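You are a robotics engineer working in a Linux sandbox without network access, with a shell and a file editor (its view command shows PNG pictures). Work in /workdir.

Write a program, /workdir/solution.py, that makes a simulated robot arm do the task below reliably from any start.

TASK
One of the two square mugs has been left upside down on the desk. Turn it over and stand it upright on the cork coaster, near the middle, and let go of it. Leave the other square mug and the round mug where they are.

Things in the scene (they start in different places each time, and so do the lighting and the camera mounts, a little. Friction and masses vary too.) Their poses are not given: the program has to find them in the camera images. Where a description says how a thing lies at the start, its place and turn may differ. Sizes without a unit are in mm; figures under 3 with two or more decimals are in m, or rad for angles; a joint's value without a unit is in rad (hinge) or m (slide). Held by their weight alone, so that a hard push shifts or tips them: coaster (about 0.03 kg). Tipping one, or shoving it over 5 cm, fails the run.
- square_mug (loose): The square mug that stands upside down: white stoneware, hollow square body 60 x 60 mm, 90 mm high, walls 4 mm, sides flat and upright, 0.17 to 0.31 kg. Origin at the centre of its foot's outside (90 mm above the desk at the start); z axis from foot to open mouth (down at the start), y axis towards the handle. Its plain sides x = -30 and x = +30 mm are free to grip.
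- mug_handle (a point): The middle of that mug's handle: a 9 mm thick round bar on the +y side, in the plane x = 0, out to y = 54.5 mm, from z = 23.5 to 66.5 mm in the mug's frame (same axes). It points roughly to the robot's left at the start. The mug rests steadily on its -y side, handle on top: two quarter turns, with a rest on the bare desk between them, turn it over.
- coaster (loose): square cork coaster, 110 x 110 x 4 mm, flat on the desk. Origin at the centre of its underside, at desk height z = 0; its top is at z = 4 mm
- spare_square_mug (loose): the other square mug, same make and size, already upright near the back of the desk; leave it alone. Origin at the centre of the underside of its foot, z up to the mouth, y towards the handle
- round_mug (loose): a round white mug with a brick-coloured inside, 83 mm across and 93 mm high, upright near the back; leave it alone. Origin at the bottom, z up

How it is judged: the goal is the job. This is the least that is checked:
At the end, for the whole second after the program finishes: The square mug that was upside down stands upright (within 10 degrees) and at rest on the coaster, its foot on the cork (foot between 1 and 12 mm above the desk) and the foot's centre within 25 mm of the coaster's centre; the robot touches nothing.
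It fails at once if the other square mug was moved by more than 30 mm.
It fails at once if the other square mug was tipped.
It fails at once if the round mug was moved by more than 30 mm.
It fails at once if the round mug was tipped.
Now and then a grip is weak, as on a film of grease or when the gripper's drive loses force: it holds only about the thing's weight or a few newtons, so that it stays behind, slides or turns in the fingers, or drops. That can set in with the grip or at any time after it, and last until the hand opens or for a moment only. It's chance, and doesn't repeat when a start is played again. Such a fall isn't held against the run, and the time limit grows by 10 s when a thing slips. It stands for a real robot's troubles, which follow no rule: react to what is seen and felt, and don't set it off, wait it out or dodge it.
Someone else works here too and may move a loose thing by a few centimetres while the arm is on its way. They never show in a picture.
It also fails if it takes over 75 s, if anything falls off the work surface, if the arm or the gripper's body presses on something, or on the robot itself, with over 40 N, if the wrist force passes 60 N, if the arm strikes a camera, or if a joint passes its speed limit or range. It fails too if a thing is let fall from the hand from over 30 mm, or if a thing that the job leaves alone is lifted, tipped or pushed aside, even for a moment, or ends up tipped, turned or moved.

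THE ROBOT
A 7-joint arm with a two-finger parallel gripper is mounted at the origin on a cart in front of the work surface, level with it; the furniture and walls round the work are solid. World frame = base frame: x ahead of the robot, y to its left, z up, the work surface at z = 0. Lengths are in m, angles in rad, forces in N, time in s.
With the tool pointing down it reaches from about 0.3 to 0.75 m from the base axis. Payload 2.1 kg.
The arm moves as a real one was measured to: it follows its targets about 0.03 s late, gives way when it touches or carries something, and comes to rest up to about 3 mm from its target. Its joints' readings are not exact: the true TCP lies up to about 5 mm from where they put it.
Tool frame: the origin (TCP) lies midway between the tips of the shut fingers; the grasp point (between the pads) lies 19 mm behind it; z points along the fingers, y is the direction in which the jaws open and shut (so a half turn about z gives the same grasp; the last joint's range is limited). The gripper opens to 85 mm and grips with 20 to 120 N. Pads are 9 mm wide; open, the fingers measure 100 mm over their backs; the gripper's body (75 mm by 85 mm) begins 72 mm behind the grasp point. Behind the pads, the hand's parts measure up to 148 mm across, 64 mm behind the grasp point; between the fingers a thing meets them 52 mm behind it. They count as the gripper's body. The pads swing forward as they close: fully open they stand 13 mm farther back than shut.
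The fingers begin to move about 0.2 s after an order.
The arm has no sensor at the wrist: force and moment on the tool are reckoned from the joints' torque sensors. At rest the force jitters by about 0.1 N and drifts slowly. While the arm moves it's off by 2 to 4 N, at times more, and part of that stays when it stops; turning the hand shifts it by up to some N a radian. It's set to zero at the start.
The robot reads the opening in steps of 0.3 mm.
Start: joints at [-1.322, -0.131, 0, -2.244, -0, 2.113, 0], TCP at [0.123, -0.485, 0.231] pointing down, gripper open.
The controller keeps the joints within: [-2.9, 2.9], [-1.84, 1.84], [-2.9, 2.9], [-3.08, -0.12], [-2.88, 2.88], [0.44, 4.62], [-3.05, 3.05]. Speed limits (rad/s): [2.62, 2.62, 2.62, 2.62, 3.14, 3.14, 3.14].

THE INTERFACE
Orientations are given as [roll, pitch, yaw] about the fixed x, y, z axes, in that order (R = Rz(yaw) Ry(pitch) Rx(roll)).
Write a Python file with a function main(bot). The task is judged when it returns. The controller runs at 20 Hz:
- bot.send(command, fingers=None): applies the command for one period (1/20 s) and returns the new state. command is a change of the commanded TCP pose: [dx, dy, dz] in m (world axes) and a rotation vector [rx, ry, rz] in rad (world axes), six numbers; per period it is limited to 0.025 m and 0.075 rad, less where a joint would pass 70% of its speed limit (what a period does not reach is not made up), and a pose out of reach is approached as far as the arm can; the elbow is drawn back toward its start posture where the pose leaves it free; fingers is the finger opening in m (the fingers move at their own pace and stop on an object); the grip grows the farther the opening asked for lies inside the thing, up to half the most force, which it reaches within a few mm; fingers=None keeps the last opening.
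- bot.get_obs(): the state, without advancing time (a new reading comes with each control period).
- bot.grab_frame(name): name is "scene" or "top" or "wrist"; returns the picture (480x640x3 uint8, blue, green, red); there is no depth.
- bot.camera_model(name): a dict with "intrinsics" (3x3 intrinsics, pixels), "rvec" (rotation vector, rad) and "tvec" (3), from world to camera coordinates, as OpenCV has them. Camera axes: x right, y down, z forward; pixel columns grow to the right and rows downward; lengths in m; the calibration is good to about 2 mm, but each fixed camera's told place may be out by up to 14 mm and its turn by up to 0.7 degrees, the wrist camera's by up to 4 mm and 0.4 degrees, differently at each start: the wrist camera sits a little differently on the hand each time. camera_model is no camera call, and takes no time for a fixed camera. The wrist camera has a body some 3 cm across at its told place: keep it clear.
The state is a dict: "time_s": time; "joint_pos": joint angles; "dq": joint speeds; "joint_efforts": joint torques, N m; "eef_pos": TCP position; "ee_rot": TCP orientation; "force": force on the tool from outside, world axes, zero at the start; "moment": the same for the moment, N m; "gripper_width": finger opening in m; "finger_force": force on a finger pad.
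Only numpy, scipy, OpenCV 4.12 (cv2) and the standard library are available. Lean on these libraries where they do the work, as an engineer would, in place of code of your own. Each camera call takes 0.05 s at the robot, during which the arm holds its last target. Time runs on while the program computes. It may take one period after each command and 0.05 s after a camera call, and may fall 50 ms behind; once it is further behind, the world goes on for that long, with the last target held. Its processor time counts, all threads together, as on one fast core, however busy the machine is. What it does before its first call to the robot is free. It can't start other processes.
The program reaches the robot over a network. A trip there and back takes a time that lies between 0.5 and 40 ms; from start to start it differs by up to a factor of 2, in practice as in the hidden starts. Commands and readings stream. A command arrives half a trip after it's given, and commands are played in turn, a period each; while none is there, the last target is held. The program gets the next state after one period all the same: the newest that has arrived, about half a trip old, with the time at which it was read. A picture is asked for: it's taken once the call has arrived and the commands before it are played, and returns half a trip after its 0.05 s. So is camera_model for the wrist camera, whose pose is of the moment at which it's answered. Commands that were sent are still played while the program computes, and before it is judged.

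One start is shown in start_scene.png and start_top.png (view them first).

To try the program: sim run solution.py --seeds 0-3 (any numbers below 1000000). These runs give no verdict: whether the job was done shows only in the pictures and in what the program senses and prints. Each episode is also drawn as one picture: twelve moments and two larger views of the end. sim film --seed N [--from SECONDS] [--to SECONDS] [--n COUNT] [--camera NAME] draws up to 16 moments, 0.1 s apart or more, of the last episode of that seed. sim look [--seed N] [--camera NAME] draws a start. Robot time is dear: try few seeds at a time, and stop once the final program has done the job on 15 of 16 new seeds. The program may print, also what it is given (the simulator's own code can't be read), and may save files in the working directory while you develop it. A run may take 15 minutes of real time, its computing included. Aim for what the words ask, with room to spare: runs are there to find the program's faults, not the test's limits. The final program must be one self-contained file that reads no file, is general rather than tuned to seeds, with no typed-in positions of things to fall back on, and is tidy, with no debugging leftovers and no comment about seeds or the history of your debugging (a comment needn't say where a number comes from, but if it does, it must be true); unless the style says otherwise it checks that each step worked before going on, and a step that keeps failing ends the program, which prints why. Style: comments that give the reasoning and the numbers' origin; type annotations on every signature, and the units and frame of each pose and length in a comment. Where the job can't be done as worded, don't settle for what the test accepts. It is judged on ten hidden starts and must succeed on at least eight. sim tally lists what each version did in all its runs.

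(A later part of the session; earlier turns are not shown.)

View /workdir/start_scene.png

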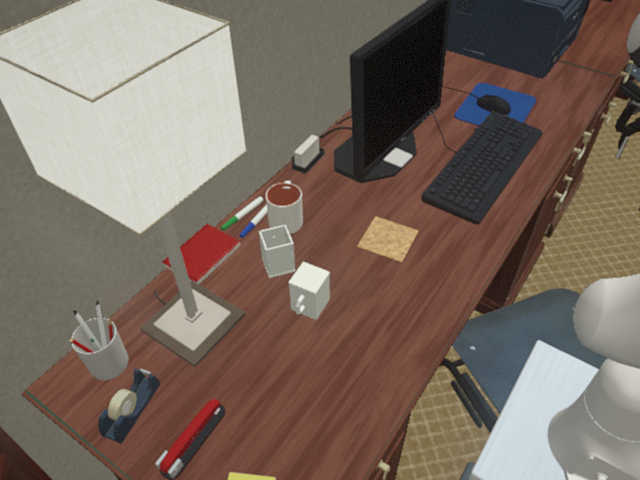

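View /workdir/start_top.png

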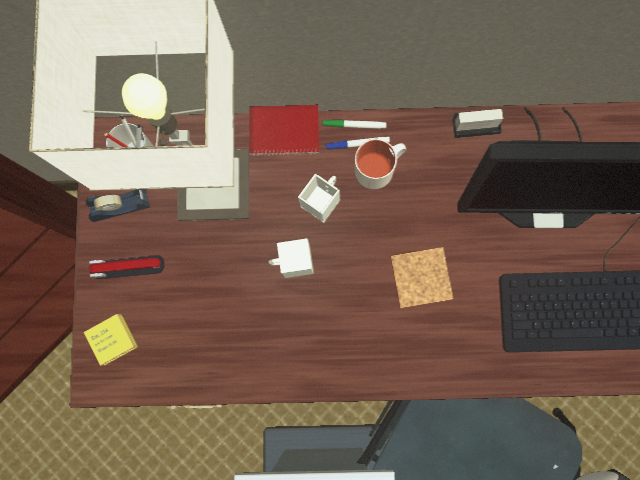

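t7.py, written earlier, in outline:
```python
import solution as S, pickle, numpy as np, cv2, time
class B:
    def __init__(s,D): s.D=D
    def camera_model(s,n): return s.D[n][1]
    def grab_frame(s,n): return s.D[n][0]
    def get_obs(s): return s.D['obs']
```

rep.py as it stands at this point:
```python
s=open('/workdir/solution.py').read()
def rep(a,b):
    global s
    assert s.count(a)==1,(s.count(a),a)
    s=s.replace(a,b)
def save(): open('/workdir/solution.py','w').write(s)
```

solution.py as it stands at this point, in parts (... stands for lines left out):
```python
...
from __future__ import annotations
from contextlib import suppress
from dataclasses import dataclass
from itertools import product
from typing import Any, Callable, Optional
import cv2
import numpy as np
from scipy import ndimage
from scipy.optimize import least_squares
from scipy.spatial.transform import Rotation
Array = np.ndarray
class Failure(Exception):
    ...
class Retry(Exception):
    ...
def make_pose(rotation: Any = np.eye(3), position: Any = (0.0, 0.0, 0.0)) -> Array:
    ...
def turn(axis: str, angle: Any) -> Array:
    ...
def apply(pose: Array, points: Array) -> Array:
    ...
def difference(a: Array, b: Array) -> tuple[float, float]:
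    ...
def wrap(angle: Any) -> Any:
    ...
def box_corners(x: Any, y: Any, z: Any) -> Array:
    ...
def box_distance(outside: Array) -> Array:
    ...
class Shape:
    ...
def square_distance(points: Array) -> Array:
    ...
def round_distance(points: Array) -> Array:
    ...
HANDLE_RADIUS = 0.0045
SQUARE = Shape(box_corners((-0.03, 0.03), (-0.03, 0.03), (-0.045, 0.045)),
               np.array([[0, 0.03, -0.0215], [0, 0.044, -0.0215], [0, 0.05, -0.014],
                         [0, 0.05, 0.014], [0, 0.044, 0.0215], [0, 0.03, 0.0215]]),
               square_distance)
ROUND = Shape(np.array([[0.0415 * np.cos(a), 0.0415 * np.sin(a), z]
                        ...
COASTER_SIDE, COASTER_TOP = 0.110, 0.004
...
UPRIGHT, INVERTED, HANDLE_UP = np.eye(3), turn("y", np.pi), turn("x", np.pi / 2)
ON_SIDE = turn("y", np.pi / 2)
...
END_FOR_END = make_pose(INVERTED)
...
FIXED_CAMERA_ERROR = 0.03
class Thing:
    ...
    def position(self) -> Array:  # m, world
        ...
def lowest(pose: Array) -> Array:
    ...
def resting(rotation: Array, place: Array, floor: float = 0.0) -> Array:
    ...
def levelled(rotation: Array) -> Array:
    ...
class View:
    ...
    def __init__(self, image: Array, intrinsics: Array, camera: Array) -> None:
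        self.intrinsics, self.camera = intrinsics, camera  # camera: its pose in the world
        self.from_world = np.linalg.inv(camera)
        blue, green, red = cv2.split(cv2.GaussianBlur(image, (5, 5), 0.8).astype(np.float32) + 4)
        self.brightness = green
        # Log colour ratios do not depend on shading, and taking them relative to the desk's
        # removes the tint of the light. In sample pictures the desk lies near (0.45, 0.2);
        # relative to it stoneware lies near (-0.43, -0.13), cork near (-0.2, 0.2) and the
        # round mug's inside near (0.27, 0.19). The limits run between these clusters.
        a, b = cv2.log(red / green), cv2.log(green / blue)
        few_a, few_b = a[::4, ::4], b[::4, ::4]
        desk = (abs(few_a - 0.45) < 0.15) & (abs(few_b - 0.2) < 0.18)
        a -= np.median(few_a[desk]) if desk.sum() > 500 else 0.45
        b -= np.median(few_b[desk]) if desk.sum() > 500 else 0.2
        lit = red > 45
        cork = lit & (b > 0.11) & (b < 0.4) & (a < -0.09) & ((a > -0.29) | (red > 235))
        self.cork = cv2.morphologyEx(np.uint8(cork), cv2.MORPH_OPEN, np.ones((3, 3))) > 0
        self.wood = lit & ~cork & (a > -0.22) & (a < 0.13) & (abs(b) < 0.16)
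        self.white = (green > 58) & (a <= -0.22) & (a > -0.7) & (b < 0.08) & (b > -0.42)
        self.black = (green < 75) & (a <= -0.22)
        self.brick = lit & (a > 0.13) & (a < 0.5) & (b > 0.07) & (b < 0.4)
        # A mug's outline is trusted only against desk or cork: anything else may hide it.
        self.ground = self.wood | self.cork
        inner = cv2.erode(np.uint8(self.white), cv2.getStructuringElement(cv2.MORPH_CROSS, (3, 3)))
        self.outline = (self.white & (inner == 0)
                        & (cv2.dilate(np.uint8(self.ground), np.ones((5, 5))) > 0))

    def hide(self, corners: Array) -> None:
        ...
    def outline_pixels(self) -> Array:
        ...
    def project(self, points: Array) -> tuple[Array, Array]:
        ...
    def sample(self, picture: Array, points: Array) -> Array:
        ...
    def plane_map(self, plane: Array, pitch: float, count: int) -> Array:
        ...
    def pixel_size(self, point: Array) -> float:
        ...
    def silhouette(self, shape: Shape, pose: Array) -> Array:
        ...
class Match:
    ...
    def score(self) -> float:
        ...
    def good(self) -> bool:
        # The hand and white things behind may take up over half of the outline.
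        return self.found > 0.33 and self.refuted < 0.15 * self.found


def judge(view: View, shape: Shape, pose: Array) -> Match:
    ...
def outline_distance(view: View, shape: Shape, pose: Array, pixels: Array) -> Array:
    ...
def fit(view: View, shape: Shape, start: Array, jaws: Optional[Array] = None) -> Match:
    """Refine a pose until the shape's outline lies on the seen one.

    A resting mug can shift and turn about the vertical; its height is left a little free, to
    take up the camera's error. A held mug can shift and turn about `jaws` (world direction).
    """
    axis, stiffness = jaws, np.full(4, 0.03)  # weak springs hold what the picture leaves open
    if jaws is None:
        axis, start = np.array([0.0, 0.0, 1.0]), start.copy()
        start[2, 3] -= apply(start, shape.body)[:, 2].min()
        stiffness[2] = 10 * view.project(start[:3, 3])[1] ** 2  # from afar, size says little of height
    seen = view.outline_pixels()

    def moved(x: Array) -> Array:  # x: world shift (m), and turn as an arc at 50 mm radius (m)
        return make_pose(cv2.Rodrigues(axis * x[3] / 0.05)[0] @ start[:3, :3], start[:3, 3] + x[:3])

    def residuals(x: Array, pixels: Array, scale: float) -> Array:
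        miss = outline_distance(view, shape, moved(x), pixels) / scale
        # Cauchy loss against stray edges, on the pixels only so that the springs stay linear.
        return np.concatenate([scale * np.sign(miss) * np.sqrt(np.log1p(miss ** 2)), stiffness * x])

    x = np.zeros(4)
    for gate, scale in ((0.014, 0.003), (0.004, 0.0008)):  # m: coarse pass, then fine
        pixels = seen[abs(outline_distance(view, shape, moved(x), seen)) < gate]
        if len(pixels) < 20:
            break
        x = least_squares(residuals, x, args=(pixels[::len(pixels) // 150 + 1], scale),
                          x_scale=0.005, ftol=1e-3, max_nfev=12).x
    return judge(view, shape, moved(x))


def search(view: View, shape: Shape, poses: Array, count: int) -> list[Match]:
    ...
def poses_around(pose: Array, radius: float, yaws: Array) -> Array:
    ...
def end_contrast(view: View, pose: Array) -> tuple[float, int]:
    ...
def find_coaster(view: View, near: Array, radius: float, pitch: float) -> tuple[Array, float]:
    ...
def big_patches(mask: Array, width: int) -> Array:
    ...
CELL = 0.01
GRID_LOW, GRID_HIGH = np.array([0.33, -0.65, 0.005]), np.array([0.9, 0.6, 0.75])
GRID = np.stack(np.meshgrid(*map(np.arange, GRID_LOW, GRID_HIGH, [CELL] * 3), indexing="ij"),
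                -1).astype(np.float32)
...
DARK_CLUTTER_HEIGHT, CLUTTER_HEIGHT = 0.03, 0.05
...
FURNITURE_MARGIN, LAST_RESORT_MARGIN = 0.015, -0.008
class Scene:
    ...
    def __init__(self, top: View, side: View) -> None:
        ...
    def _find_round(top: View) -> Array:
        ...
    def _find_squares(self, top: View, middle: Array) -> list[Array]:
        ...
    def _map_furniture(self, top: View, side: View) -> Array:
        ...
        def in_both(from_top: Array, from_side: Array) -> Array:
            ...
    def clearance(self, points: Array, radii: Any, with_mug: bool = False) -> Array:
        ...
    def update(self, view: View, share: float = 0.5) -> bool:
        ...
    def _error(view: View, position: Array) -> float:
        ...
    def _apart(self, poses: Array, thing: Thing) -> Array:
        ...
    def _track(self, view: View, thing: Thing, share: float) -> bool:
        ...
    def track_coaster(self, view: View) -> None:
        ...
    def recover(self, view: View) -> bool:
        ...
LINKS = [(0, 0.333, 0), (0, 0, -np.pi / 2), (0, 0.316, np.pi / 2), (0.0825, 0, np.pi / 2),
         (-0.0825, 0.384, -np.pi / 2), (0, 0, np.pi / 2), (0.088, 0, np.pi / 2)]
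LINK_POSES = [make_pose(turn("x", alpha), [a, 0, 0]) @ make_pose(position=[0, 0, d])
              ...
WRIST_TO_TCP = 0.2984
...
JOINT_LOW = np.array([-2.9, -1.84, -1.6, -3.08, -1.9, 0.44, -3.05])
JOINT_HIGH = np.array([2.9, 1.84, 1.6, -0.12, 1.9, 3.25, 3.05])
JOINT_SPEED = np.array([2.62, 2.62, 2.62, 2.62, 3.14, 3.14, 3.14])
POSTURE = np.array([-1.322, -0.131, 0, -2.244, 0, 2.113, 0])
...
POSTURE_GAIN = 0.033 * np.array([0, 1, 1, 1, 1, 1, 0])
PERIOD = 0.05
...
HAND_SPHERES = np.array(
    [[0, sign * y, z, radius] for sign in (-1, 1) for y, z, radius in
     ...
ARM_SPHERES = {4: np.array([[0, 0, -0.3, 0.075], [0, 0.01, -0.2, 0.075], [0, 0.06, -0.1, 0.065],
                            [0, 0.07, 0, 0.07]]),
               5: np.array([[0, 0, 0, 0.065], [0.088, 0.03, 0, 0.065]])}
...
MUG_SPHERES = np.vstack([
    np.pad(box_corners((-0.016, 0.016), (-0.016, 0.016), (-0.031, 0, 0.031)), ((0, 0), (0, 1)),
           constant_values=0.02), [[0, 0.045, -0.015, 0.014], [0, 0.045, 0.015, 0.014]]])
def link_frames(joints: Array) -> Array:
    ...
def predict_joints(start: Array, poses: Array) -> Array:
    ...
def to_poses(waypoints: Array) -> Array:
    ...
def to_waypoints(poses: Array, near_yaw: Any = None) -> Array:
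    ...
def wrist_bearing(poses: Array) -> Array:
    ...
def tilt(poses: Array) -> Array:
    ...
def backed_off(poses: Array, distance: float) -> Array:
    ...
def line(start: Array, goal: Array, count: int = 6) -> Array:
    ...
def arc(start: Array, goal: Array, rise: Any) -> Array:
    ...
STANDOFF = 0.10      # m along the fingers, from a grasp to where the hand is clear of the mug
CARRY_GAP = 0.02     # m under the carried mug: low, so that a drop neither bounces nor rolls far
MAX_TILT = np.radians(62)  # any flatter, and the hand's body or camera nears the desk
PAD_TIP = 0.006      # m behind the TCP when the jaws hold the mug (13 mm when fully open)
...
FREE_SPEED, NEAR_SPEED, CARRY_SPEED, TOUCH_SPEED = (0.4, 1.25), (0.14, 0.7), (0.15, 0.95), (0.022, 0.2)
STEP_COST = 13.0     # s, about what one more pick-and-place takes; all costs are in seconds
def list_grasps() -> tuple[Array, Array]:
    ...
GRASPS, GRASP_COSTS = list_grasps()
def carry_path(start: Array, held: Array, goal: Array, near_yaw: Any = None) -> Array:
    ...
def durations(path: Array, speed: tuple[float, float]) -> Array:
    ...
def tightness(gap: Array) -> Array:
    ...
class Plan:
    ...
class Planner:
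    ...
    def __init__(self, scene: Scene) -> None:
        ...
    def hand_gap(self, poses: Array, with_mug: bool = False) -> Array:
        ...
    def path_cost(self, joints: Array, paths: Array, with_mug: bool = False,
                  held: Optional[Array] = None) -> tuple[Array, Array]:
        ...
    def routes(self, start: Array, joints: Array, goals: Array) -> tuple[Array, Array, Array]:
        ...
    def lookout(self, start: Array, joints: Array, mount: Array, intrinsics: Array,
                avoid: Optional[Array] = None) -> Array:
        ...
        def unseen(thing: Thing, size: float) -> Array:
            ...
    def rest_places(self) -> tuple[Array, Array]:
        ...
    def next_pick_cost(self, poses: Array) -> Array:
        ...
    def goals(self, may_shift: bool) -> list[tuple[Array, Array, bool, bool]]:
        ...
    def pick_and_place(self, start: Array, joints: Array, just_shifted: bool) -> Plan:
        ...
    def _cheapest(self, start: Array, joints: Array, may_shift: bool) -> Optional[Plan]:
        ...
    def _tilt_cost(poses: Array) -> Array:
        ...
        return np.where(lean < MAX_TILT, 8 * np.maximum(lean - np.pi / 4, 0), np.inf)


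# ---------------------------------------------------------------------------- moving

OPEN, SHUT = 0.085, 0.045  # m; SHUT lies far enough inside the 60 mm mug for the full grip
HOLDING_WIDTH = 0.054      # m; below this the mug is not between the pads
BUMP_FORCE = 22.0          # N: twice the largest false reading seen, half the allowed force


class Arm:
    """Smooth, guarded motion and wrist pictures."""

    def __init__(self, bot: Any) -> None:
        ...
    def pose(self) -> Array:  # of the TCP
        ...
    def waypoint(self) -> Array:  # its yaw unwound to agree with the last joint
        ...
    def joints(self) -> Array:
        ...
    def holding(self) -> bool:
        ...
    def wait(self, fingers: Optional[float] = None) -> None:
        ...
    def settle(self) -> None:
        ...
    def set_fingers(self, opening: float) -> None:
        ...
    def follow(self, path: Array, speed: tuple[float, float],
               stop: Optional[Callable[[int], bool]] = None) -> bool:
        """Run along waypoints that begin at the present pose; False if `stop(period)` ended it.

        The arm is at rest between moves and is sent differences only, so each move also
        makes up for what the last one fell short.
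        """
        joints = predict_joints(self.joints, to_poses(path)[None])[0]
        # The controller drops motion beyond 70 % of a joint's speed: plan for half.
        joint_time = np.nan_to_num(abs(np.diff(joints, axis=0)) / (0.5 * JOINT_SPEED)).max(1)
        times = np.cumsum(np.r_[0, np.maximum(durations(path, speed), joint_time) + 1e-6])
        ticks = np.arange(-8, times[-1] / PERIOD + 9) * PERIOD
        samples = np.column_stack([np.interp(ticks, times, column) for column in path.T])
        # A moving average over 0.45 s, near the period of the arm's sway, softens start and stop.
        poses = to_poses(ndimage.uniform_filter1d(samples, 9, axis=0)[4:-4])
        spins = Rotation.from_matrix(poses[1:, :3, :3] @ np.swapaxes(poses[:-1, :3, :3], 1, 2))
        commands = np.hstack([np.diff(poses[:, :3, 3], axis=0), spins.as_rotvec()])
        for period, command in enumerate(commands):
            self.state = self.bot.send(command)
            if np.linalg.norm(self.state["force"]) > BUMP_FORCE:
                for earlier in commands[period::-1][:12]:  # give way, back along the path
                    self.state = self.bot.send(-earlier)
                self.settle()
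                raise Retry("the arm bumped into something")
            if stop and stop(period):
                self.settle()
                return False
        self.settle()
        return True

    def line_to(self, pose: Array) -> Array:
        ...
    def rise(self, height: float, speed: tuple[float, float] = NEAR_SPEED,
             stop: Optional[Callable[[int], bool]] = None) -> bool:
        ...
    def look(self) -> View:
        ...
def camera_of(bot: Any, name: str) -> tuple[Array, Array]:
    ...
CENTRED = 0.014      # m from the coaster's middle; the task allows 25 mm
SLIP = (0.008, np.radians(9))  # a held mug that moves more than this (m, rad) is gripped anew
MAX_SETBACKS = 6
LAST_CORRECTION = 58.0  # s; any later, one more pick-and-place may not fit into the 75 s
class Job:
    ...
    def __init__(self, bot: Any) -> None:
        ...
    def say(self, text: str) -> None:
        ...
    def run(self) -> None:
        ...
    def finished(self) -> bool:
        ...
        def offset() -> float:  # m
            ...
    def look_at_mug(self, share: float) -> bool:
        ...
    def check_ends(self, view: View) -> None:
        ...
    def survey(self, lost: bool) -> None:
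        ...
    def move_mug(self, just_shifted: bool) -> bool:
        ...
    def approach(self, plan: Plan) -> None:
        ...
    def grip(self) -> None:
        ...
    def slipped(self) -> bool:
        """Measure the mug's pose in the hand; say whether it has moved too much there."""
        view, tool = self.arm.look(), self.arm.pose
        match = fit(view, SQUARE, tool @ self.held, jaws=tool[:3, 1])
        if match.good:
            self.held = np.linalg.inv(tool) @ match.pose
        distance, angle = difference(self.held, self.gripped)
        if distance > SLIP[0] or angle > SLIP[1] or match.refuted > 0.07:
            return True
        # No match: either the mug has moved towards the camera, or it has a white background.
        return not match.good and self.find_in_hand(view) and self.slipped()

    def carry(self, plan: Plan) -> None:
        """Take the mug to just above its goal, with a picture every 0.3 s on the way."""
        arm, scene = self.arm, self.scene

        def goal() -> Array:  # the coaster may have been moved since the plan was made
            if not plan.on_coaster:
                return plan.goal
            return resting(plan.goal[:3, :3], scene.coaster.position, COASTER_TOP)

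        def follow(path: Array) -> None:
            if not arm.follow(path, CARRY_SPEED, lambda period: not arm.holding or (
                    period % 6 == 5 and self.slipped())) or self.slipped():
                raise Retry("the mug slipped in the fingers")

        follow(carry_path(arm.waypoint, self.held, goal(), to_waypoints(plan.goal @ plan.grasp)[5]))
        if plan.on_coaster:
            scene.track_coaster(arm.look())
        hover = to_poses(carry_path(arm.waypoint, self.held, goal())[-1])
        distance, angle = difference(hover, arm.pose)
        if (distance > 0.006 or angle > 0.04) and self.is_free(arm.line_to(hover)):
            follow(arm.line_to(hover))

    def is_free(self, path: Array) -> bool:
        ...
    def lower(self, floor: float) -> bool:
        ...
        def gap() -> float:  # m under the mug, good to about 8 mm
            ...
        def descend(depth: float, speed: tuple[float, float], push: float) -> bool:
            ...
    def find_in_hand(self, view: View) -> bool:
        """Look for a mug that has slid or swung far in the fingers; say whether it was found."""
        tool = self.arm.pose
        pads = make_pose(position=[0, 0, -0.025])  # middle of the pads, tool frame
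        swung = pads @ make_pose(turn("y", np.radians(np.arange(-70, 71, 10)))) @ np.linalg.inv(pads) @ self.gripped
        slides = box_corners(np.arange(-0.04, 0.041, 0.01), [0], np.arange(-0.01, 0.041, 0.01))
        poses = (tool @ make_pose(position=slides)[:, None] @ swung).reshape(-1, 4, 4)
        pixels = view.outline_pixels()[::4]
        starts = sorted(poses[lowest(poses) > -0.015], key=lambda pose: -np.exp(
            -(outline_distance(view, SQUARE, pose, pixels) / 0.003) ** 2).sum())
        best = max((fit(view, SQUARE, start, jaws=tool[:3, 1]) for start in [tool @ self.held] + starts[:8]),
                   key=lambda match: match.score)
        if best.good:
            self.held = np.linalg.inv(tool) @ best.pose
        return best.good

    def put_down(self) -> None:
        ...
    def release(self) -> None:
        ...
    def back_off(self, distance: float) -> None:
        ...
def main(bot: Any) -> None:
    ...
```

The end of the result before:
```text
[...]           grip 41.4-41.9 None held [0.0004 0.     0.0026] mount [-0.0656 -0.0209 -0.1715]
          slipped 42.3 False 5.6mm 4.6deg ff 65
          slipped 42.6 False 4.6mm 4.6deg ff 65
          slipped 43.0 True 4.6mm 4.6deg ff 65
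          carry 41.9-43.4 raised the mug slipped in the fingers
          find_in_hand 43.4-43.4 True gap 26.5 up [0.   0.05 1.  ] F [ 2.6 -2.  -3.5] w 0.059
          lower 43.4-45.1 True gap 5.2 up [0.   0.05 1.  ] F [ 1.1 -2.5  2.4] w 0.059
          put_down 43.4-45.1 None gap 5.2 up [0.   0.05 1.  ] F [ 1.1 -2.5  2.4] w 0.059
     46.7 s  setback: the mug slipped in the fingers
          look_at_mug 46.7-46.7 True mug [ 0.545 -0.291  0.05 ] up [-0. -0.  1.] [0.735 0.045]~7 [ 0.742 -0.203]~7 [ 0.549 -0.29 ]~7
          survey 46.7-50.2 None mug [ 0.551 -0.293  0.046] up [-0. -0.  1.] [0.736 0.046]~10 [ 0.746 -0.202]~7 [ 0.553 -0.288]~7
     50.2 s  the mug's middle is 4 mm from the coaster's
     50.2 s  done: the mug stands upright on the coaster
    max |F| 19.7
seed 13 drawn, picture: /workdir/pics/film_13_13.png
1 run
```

```bash
cd /workdir; cat > t14.py <<'E'
from t7 import *
import sys
def lab(im):
    v=S.View(im,np.eye(3),np.eye(4));m=np.zeros_like(im);m[v.wood]=(0,0,120);m[v.cork]=(0,200,255);m[v.white]=255;m[v.outline]=(0,255,0);return m
if __name__=='__main__':
  o=[]
  for r,ts in((0,(29.3,31.5,40.6)),(1,(30.2,32.6,43.0))):
    SH,L=pickle.load(open(f'd/r{r}.pkl','rb'))
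    ims=[min(SH,key=lambda x:abs(x[2]['time_s']-t))[1] for t in ts]
    o+=[np.hstack(ims),np.hstack([lab(i) for i in ims])]
    print([(round(x['time_s'],2),x['force'].round(0).tolist()) for c,x in L if np.linalg.norm(x['force'])>13])
  cv2.imwrite('d/m.png',np.vstack(o))
E
python3 t14.py
```

View /workdir/d/m.png

```text
[(7.22, [-13.0, -5.0, 15.0]), (16.03, [-4.0, -8.0, 9.0]), (26.97, [-5.0, -11.0, 6.0]), (29.37, [-6.0, -12.0, -7.0]), (29.42, [-6.0, -11.0, -7.0])]
[(7.76, [-0.0, -1.0, 17.0]), (11.03, [-1.0, 1.0, 20.0])]
```

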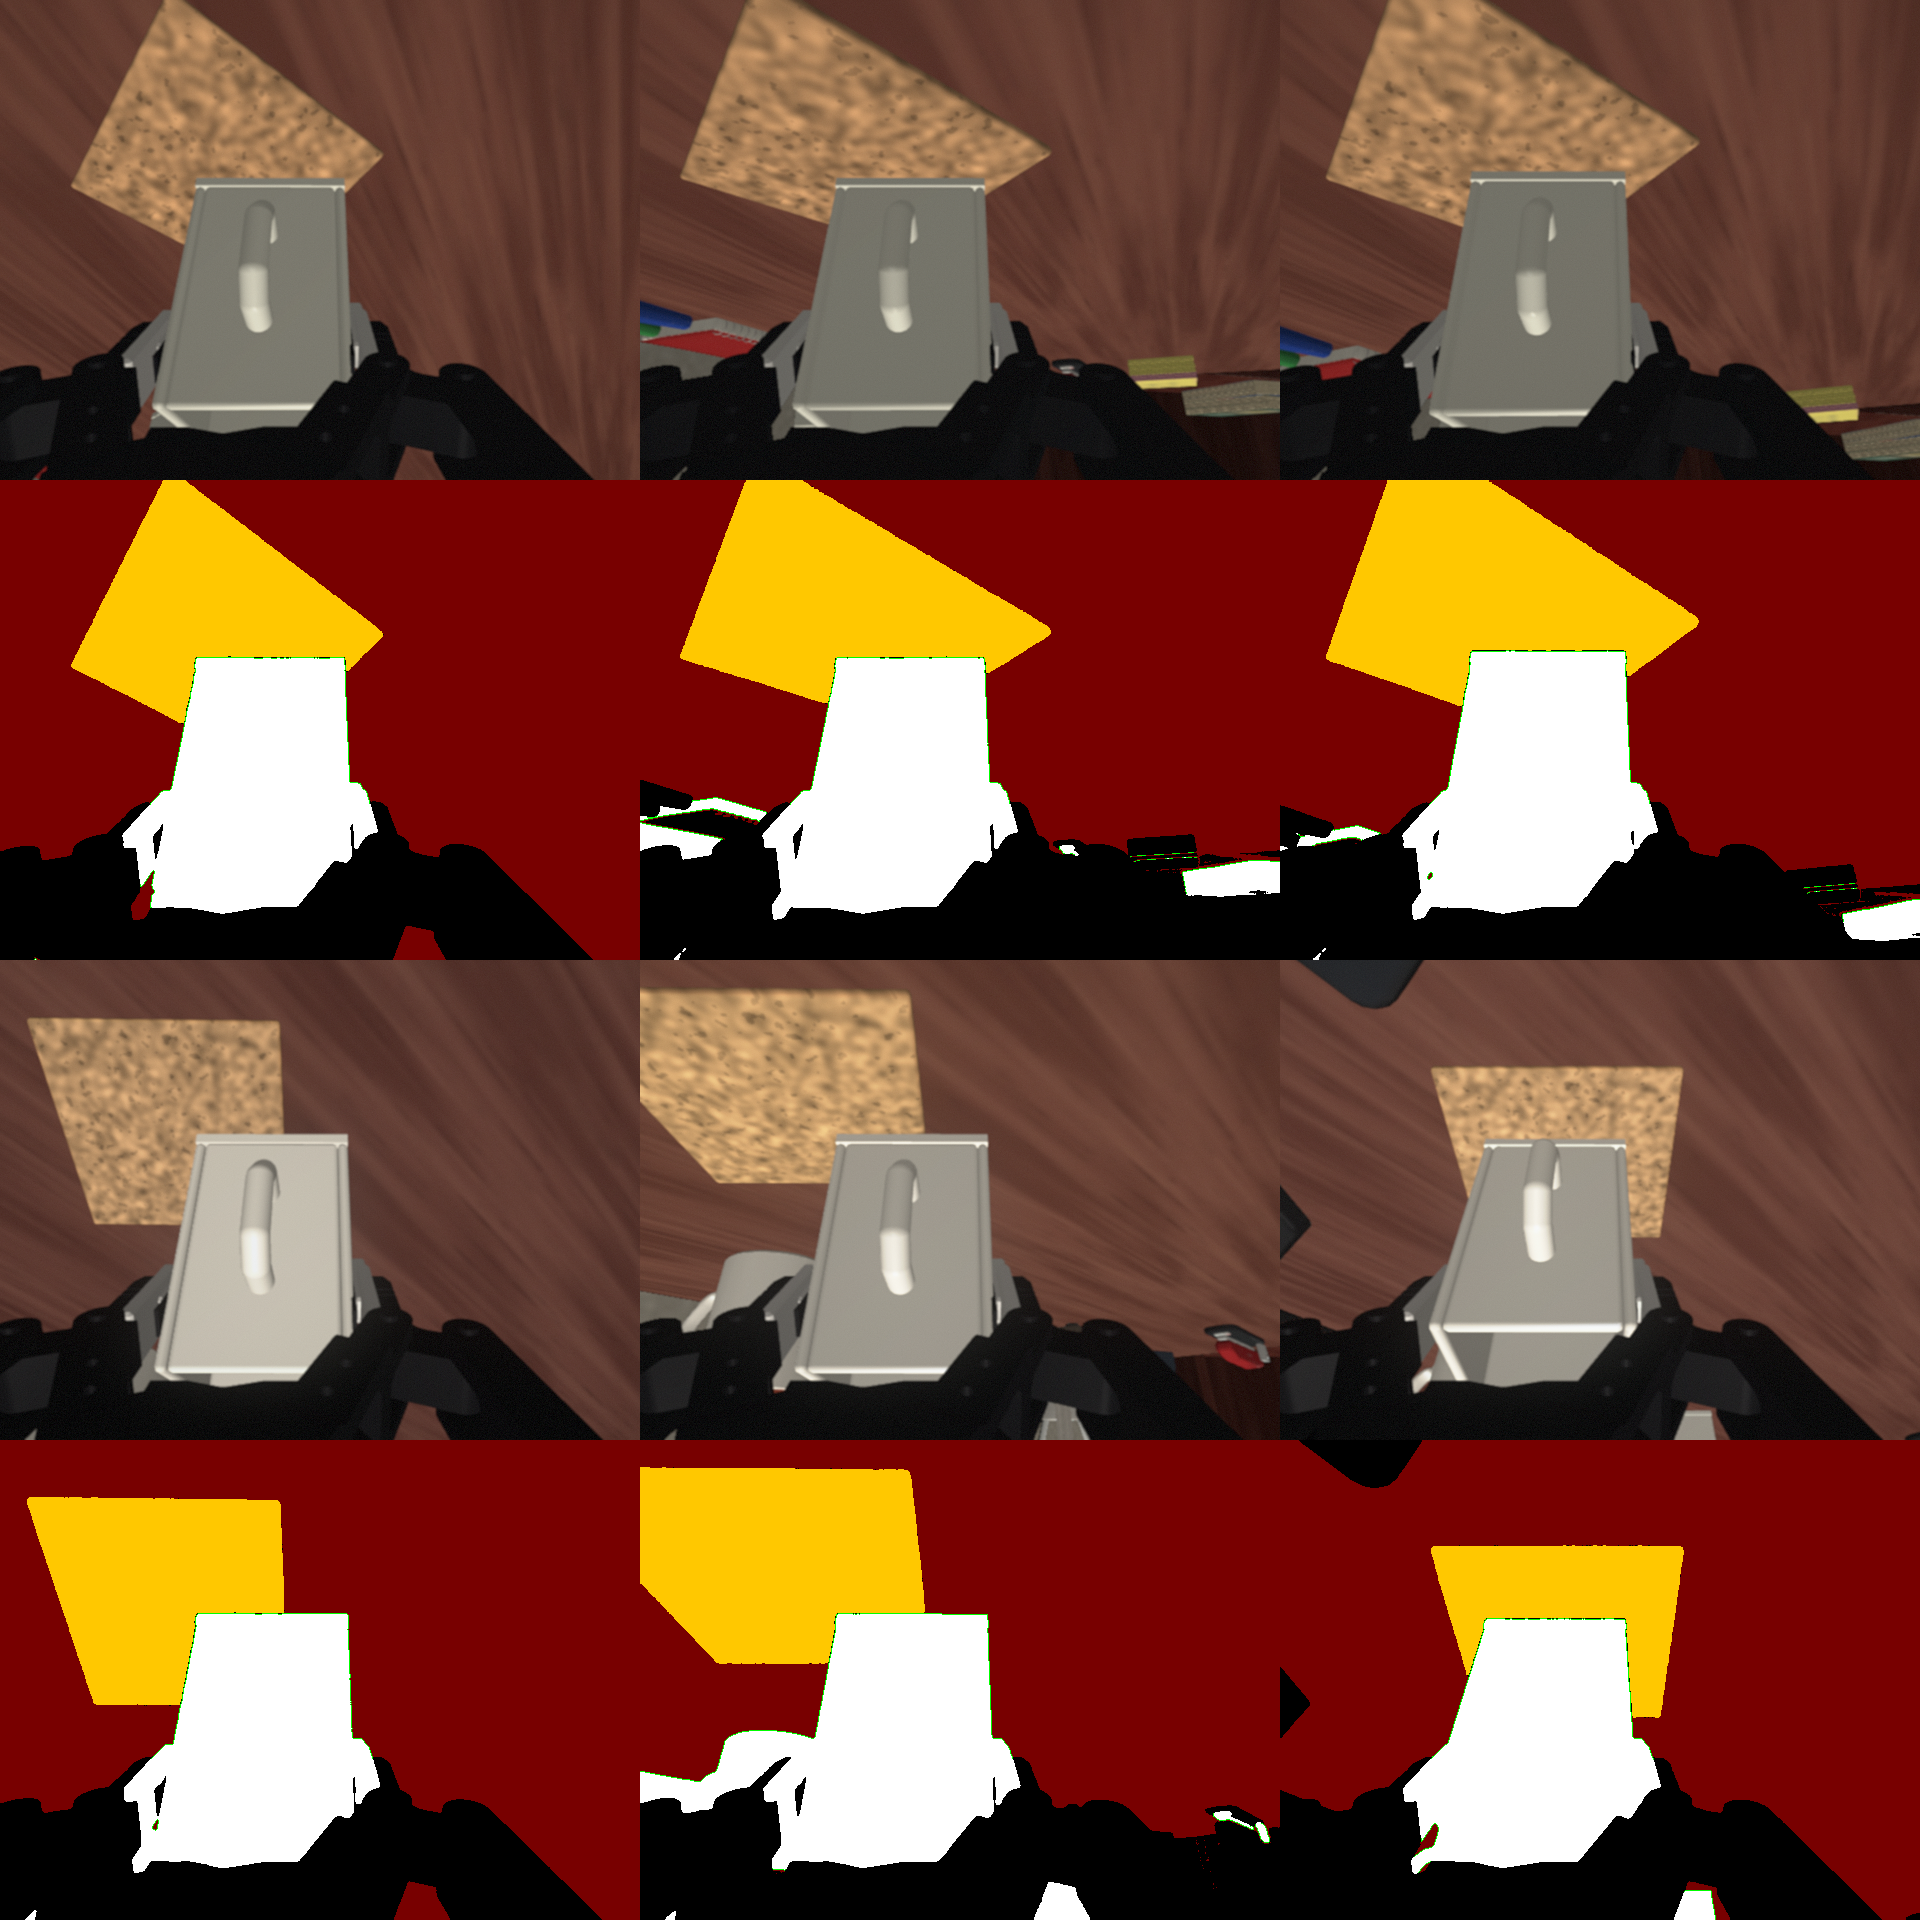

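```bash
cd /workdir; python3 - <<'E'
from rep import *
import rep as R
rep('''cv2.dilate(np.uint8(self.ground), np.ones((5, 5))) > 0))''','''cv2.dilate(np.uint8(self.ground), np.ones((9, 9))) > 0))''')
rep('''        # A mug's outline is trusted only against desk or cork: anything else may hide it.
''','''        # A mug's outline is trusted only against desk or cork: anything else may hide it.
        # Up to 4 pixels of mixed colour may lie between.
''')
rep('''        # The hand and white things behind may take up over half of the outline.
        return self.found > 0.33 and''','''        # Of a held mug, the hand alone hides up to two thirds of the outline.
        return self.found > 0.2 and''')
rep('''    axis, stiffness = jaws, np.full(4, 0.03)  # weak springs hold what the picture leaves open
    if jaws is None:
        axis, start = np.array([0.0, 0.0, 1.0]), start.copy()
''','''    axis, stiffness = jaws, np.full(4, 0.15)  # weak springs hold what the picture leaves open
    if jaws is None:
        axis, start, stiffness = np.array([0.0, 0.0, 1.0]), start.copy(), np.full(4, 0.03)
''')
i=R.s.index('        match = fit(view, SQUARE, tool @ self.held, jaws=tool[:3, 1])\n        if match.good:');j=R.s.index('    def carry(')
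R.s=R.s[:i]+'''        match = fit(view, SQUARE, tool @ self.gripped, jaws=tool[:3, 1])
        if match.good:
            self.held = np.linalg.inv(tool) @ match.pose
        elif match.refuted > 0.05:
            return True
        else:  # either it has moved towards the camera, or its background is white
            self.find_in_hand(view)
        distance, angle = difference(self.held, self.gripped)
        return distance > SLIP[0] or angle > SLIP[1]

'''+R.s[j:]
rep('''        best = max((fit(view, SQUARE, start, jaws=tool[:3, 1]) for start in [tool @ self.held] + starts[:8]),
                   key=lambda match: match.score)
''','''        # Poses a quarter turn apart can show the same piece of outline: prefer the smaller change.
        last = tool @ self.held
        best = max((fit(view, SQUARE, start, jaws=tool[:3, 1]) for start in [last] + starts[:10]),
                   key=lambda match: match.score - 0.2 * difference(match.pose, last)[1])
''')
rep('''        for period, command in enumerate(commands):
            self.state = self.bot.send(command)
            if np.linalg.norm(self.state["force"]) > BUMP_FORCE:
''','''        for period, command in enumerate(commands):
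            before, self.state = self.state, self.bot.send(command)
            # Two readings running, as the mug's touch-down gives a single spike.
            if min(np.linalg.norm(state["force"]) for state in (before, self.state)) > BUMP_FORCE:
''')
rep("BUMP_FORCE = 22.0          # N: twice the largest false reading seen, half the allowed force","BUMP_FORCE = 22.0          # N: false readings reach 15 N; pressing with 40 N is forbidden")
save()
E
cat > t15.py <<'E'
from t7 import *
import sys
D=pickle.load(open('d/p0.pkl','rb'));a0=S.Arm(B(D))
class WB:
    def grab_frame(s,n): return s.im
for r,p in((0,0),(1,9)):
    SH,L=pickle.load(open(f'd/r{r}.pkl','rb'));arm=S.Arm(B(pickle.load(open(f'd/p{p}.pkl','rb'))));arm.bot=WB()
    j=S.Job.__new__(S.Job);j.arm=arm;new=True
    for n,im,o in SH:
        if n!='wrist':continue
        arm.state=o;arm.bot.im=im
        if not arm.holding:new=True;continue
        v=arm.look()
        if new:
            c=[arm.pose@np.linalg.inv(G) for G in S.GRASPS[S.GRASP_COSTS==0]];c=[S.resting(S.levelled(M[:3,:3]),M[:3,3]) for M in c if S.difference(M,S.resting(S.levelled(M[:3,:3]),M[:3,3]))[1]<.05 and abs(S.lowest(M))<.012]
            ms=[S.fit(v,S.SQUARE,M) for M in c];m=max(ms,key=lambda m:m.score-20*abs(np.linalg.norm(m.pose[:3,3]-arm.pose[:3,3])-.006));j.gripped=j.held=np.linalg.inv(arm.pose)@m.pose;new=False;print('\ngrip',round(o['time_s'],1),round(m.found,2),end=' | ');continue
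        s=j.slipped();d=S.difference(j.held,j.gripped);m=S.judge(v,S.SQUARE,arm.pose@j.held)
        t=time.process_time();j.find_in_hand(v);t=time.process_time()-t;d2=S.difference(j.held,j.gripped)
        print('%s%.1f/%.1f f%.2f r%.2f (%.0f/%.0f)'%('SLIP'*s,d[0]*1e3,np.degrees(d[1]),m.found,m.refuted,d2[0]*1e3,np.degrees(d2[1])),end='; ')
print(t)
E
OMP_NUM_THREADS=1 python3 t15.py
```

```text

grip 7.4 0.42 | 
Traceback (most recent call last):
  File "/workdir/t15.py", line 19, in <module>
    print('%s%.1f/%.1f f%.2f r%.2f (%.0f/%.0f)'%('SLIP'*s,d[0]*1e3,np.degrees(d[1]),m.found,m.refuted,d2[0]*1e3,np.degrees(d2[1])),end='; ')
                                                 ~~~~~~^~
TypeError: can't multiply sequence by non-int of type 'numpy.bool'
```

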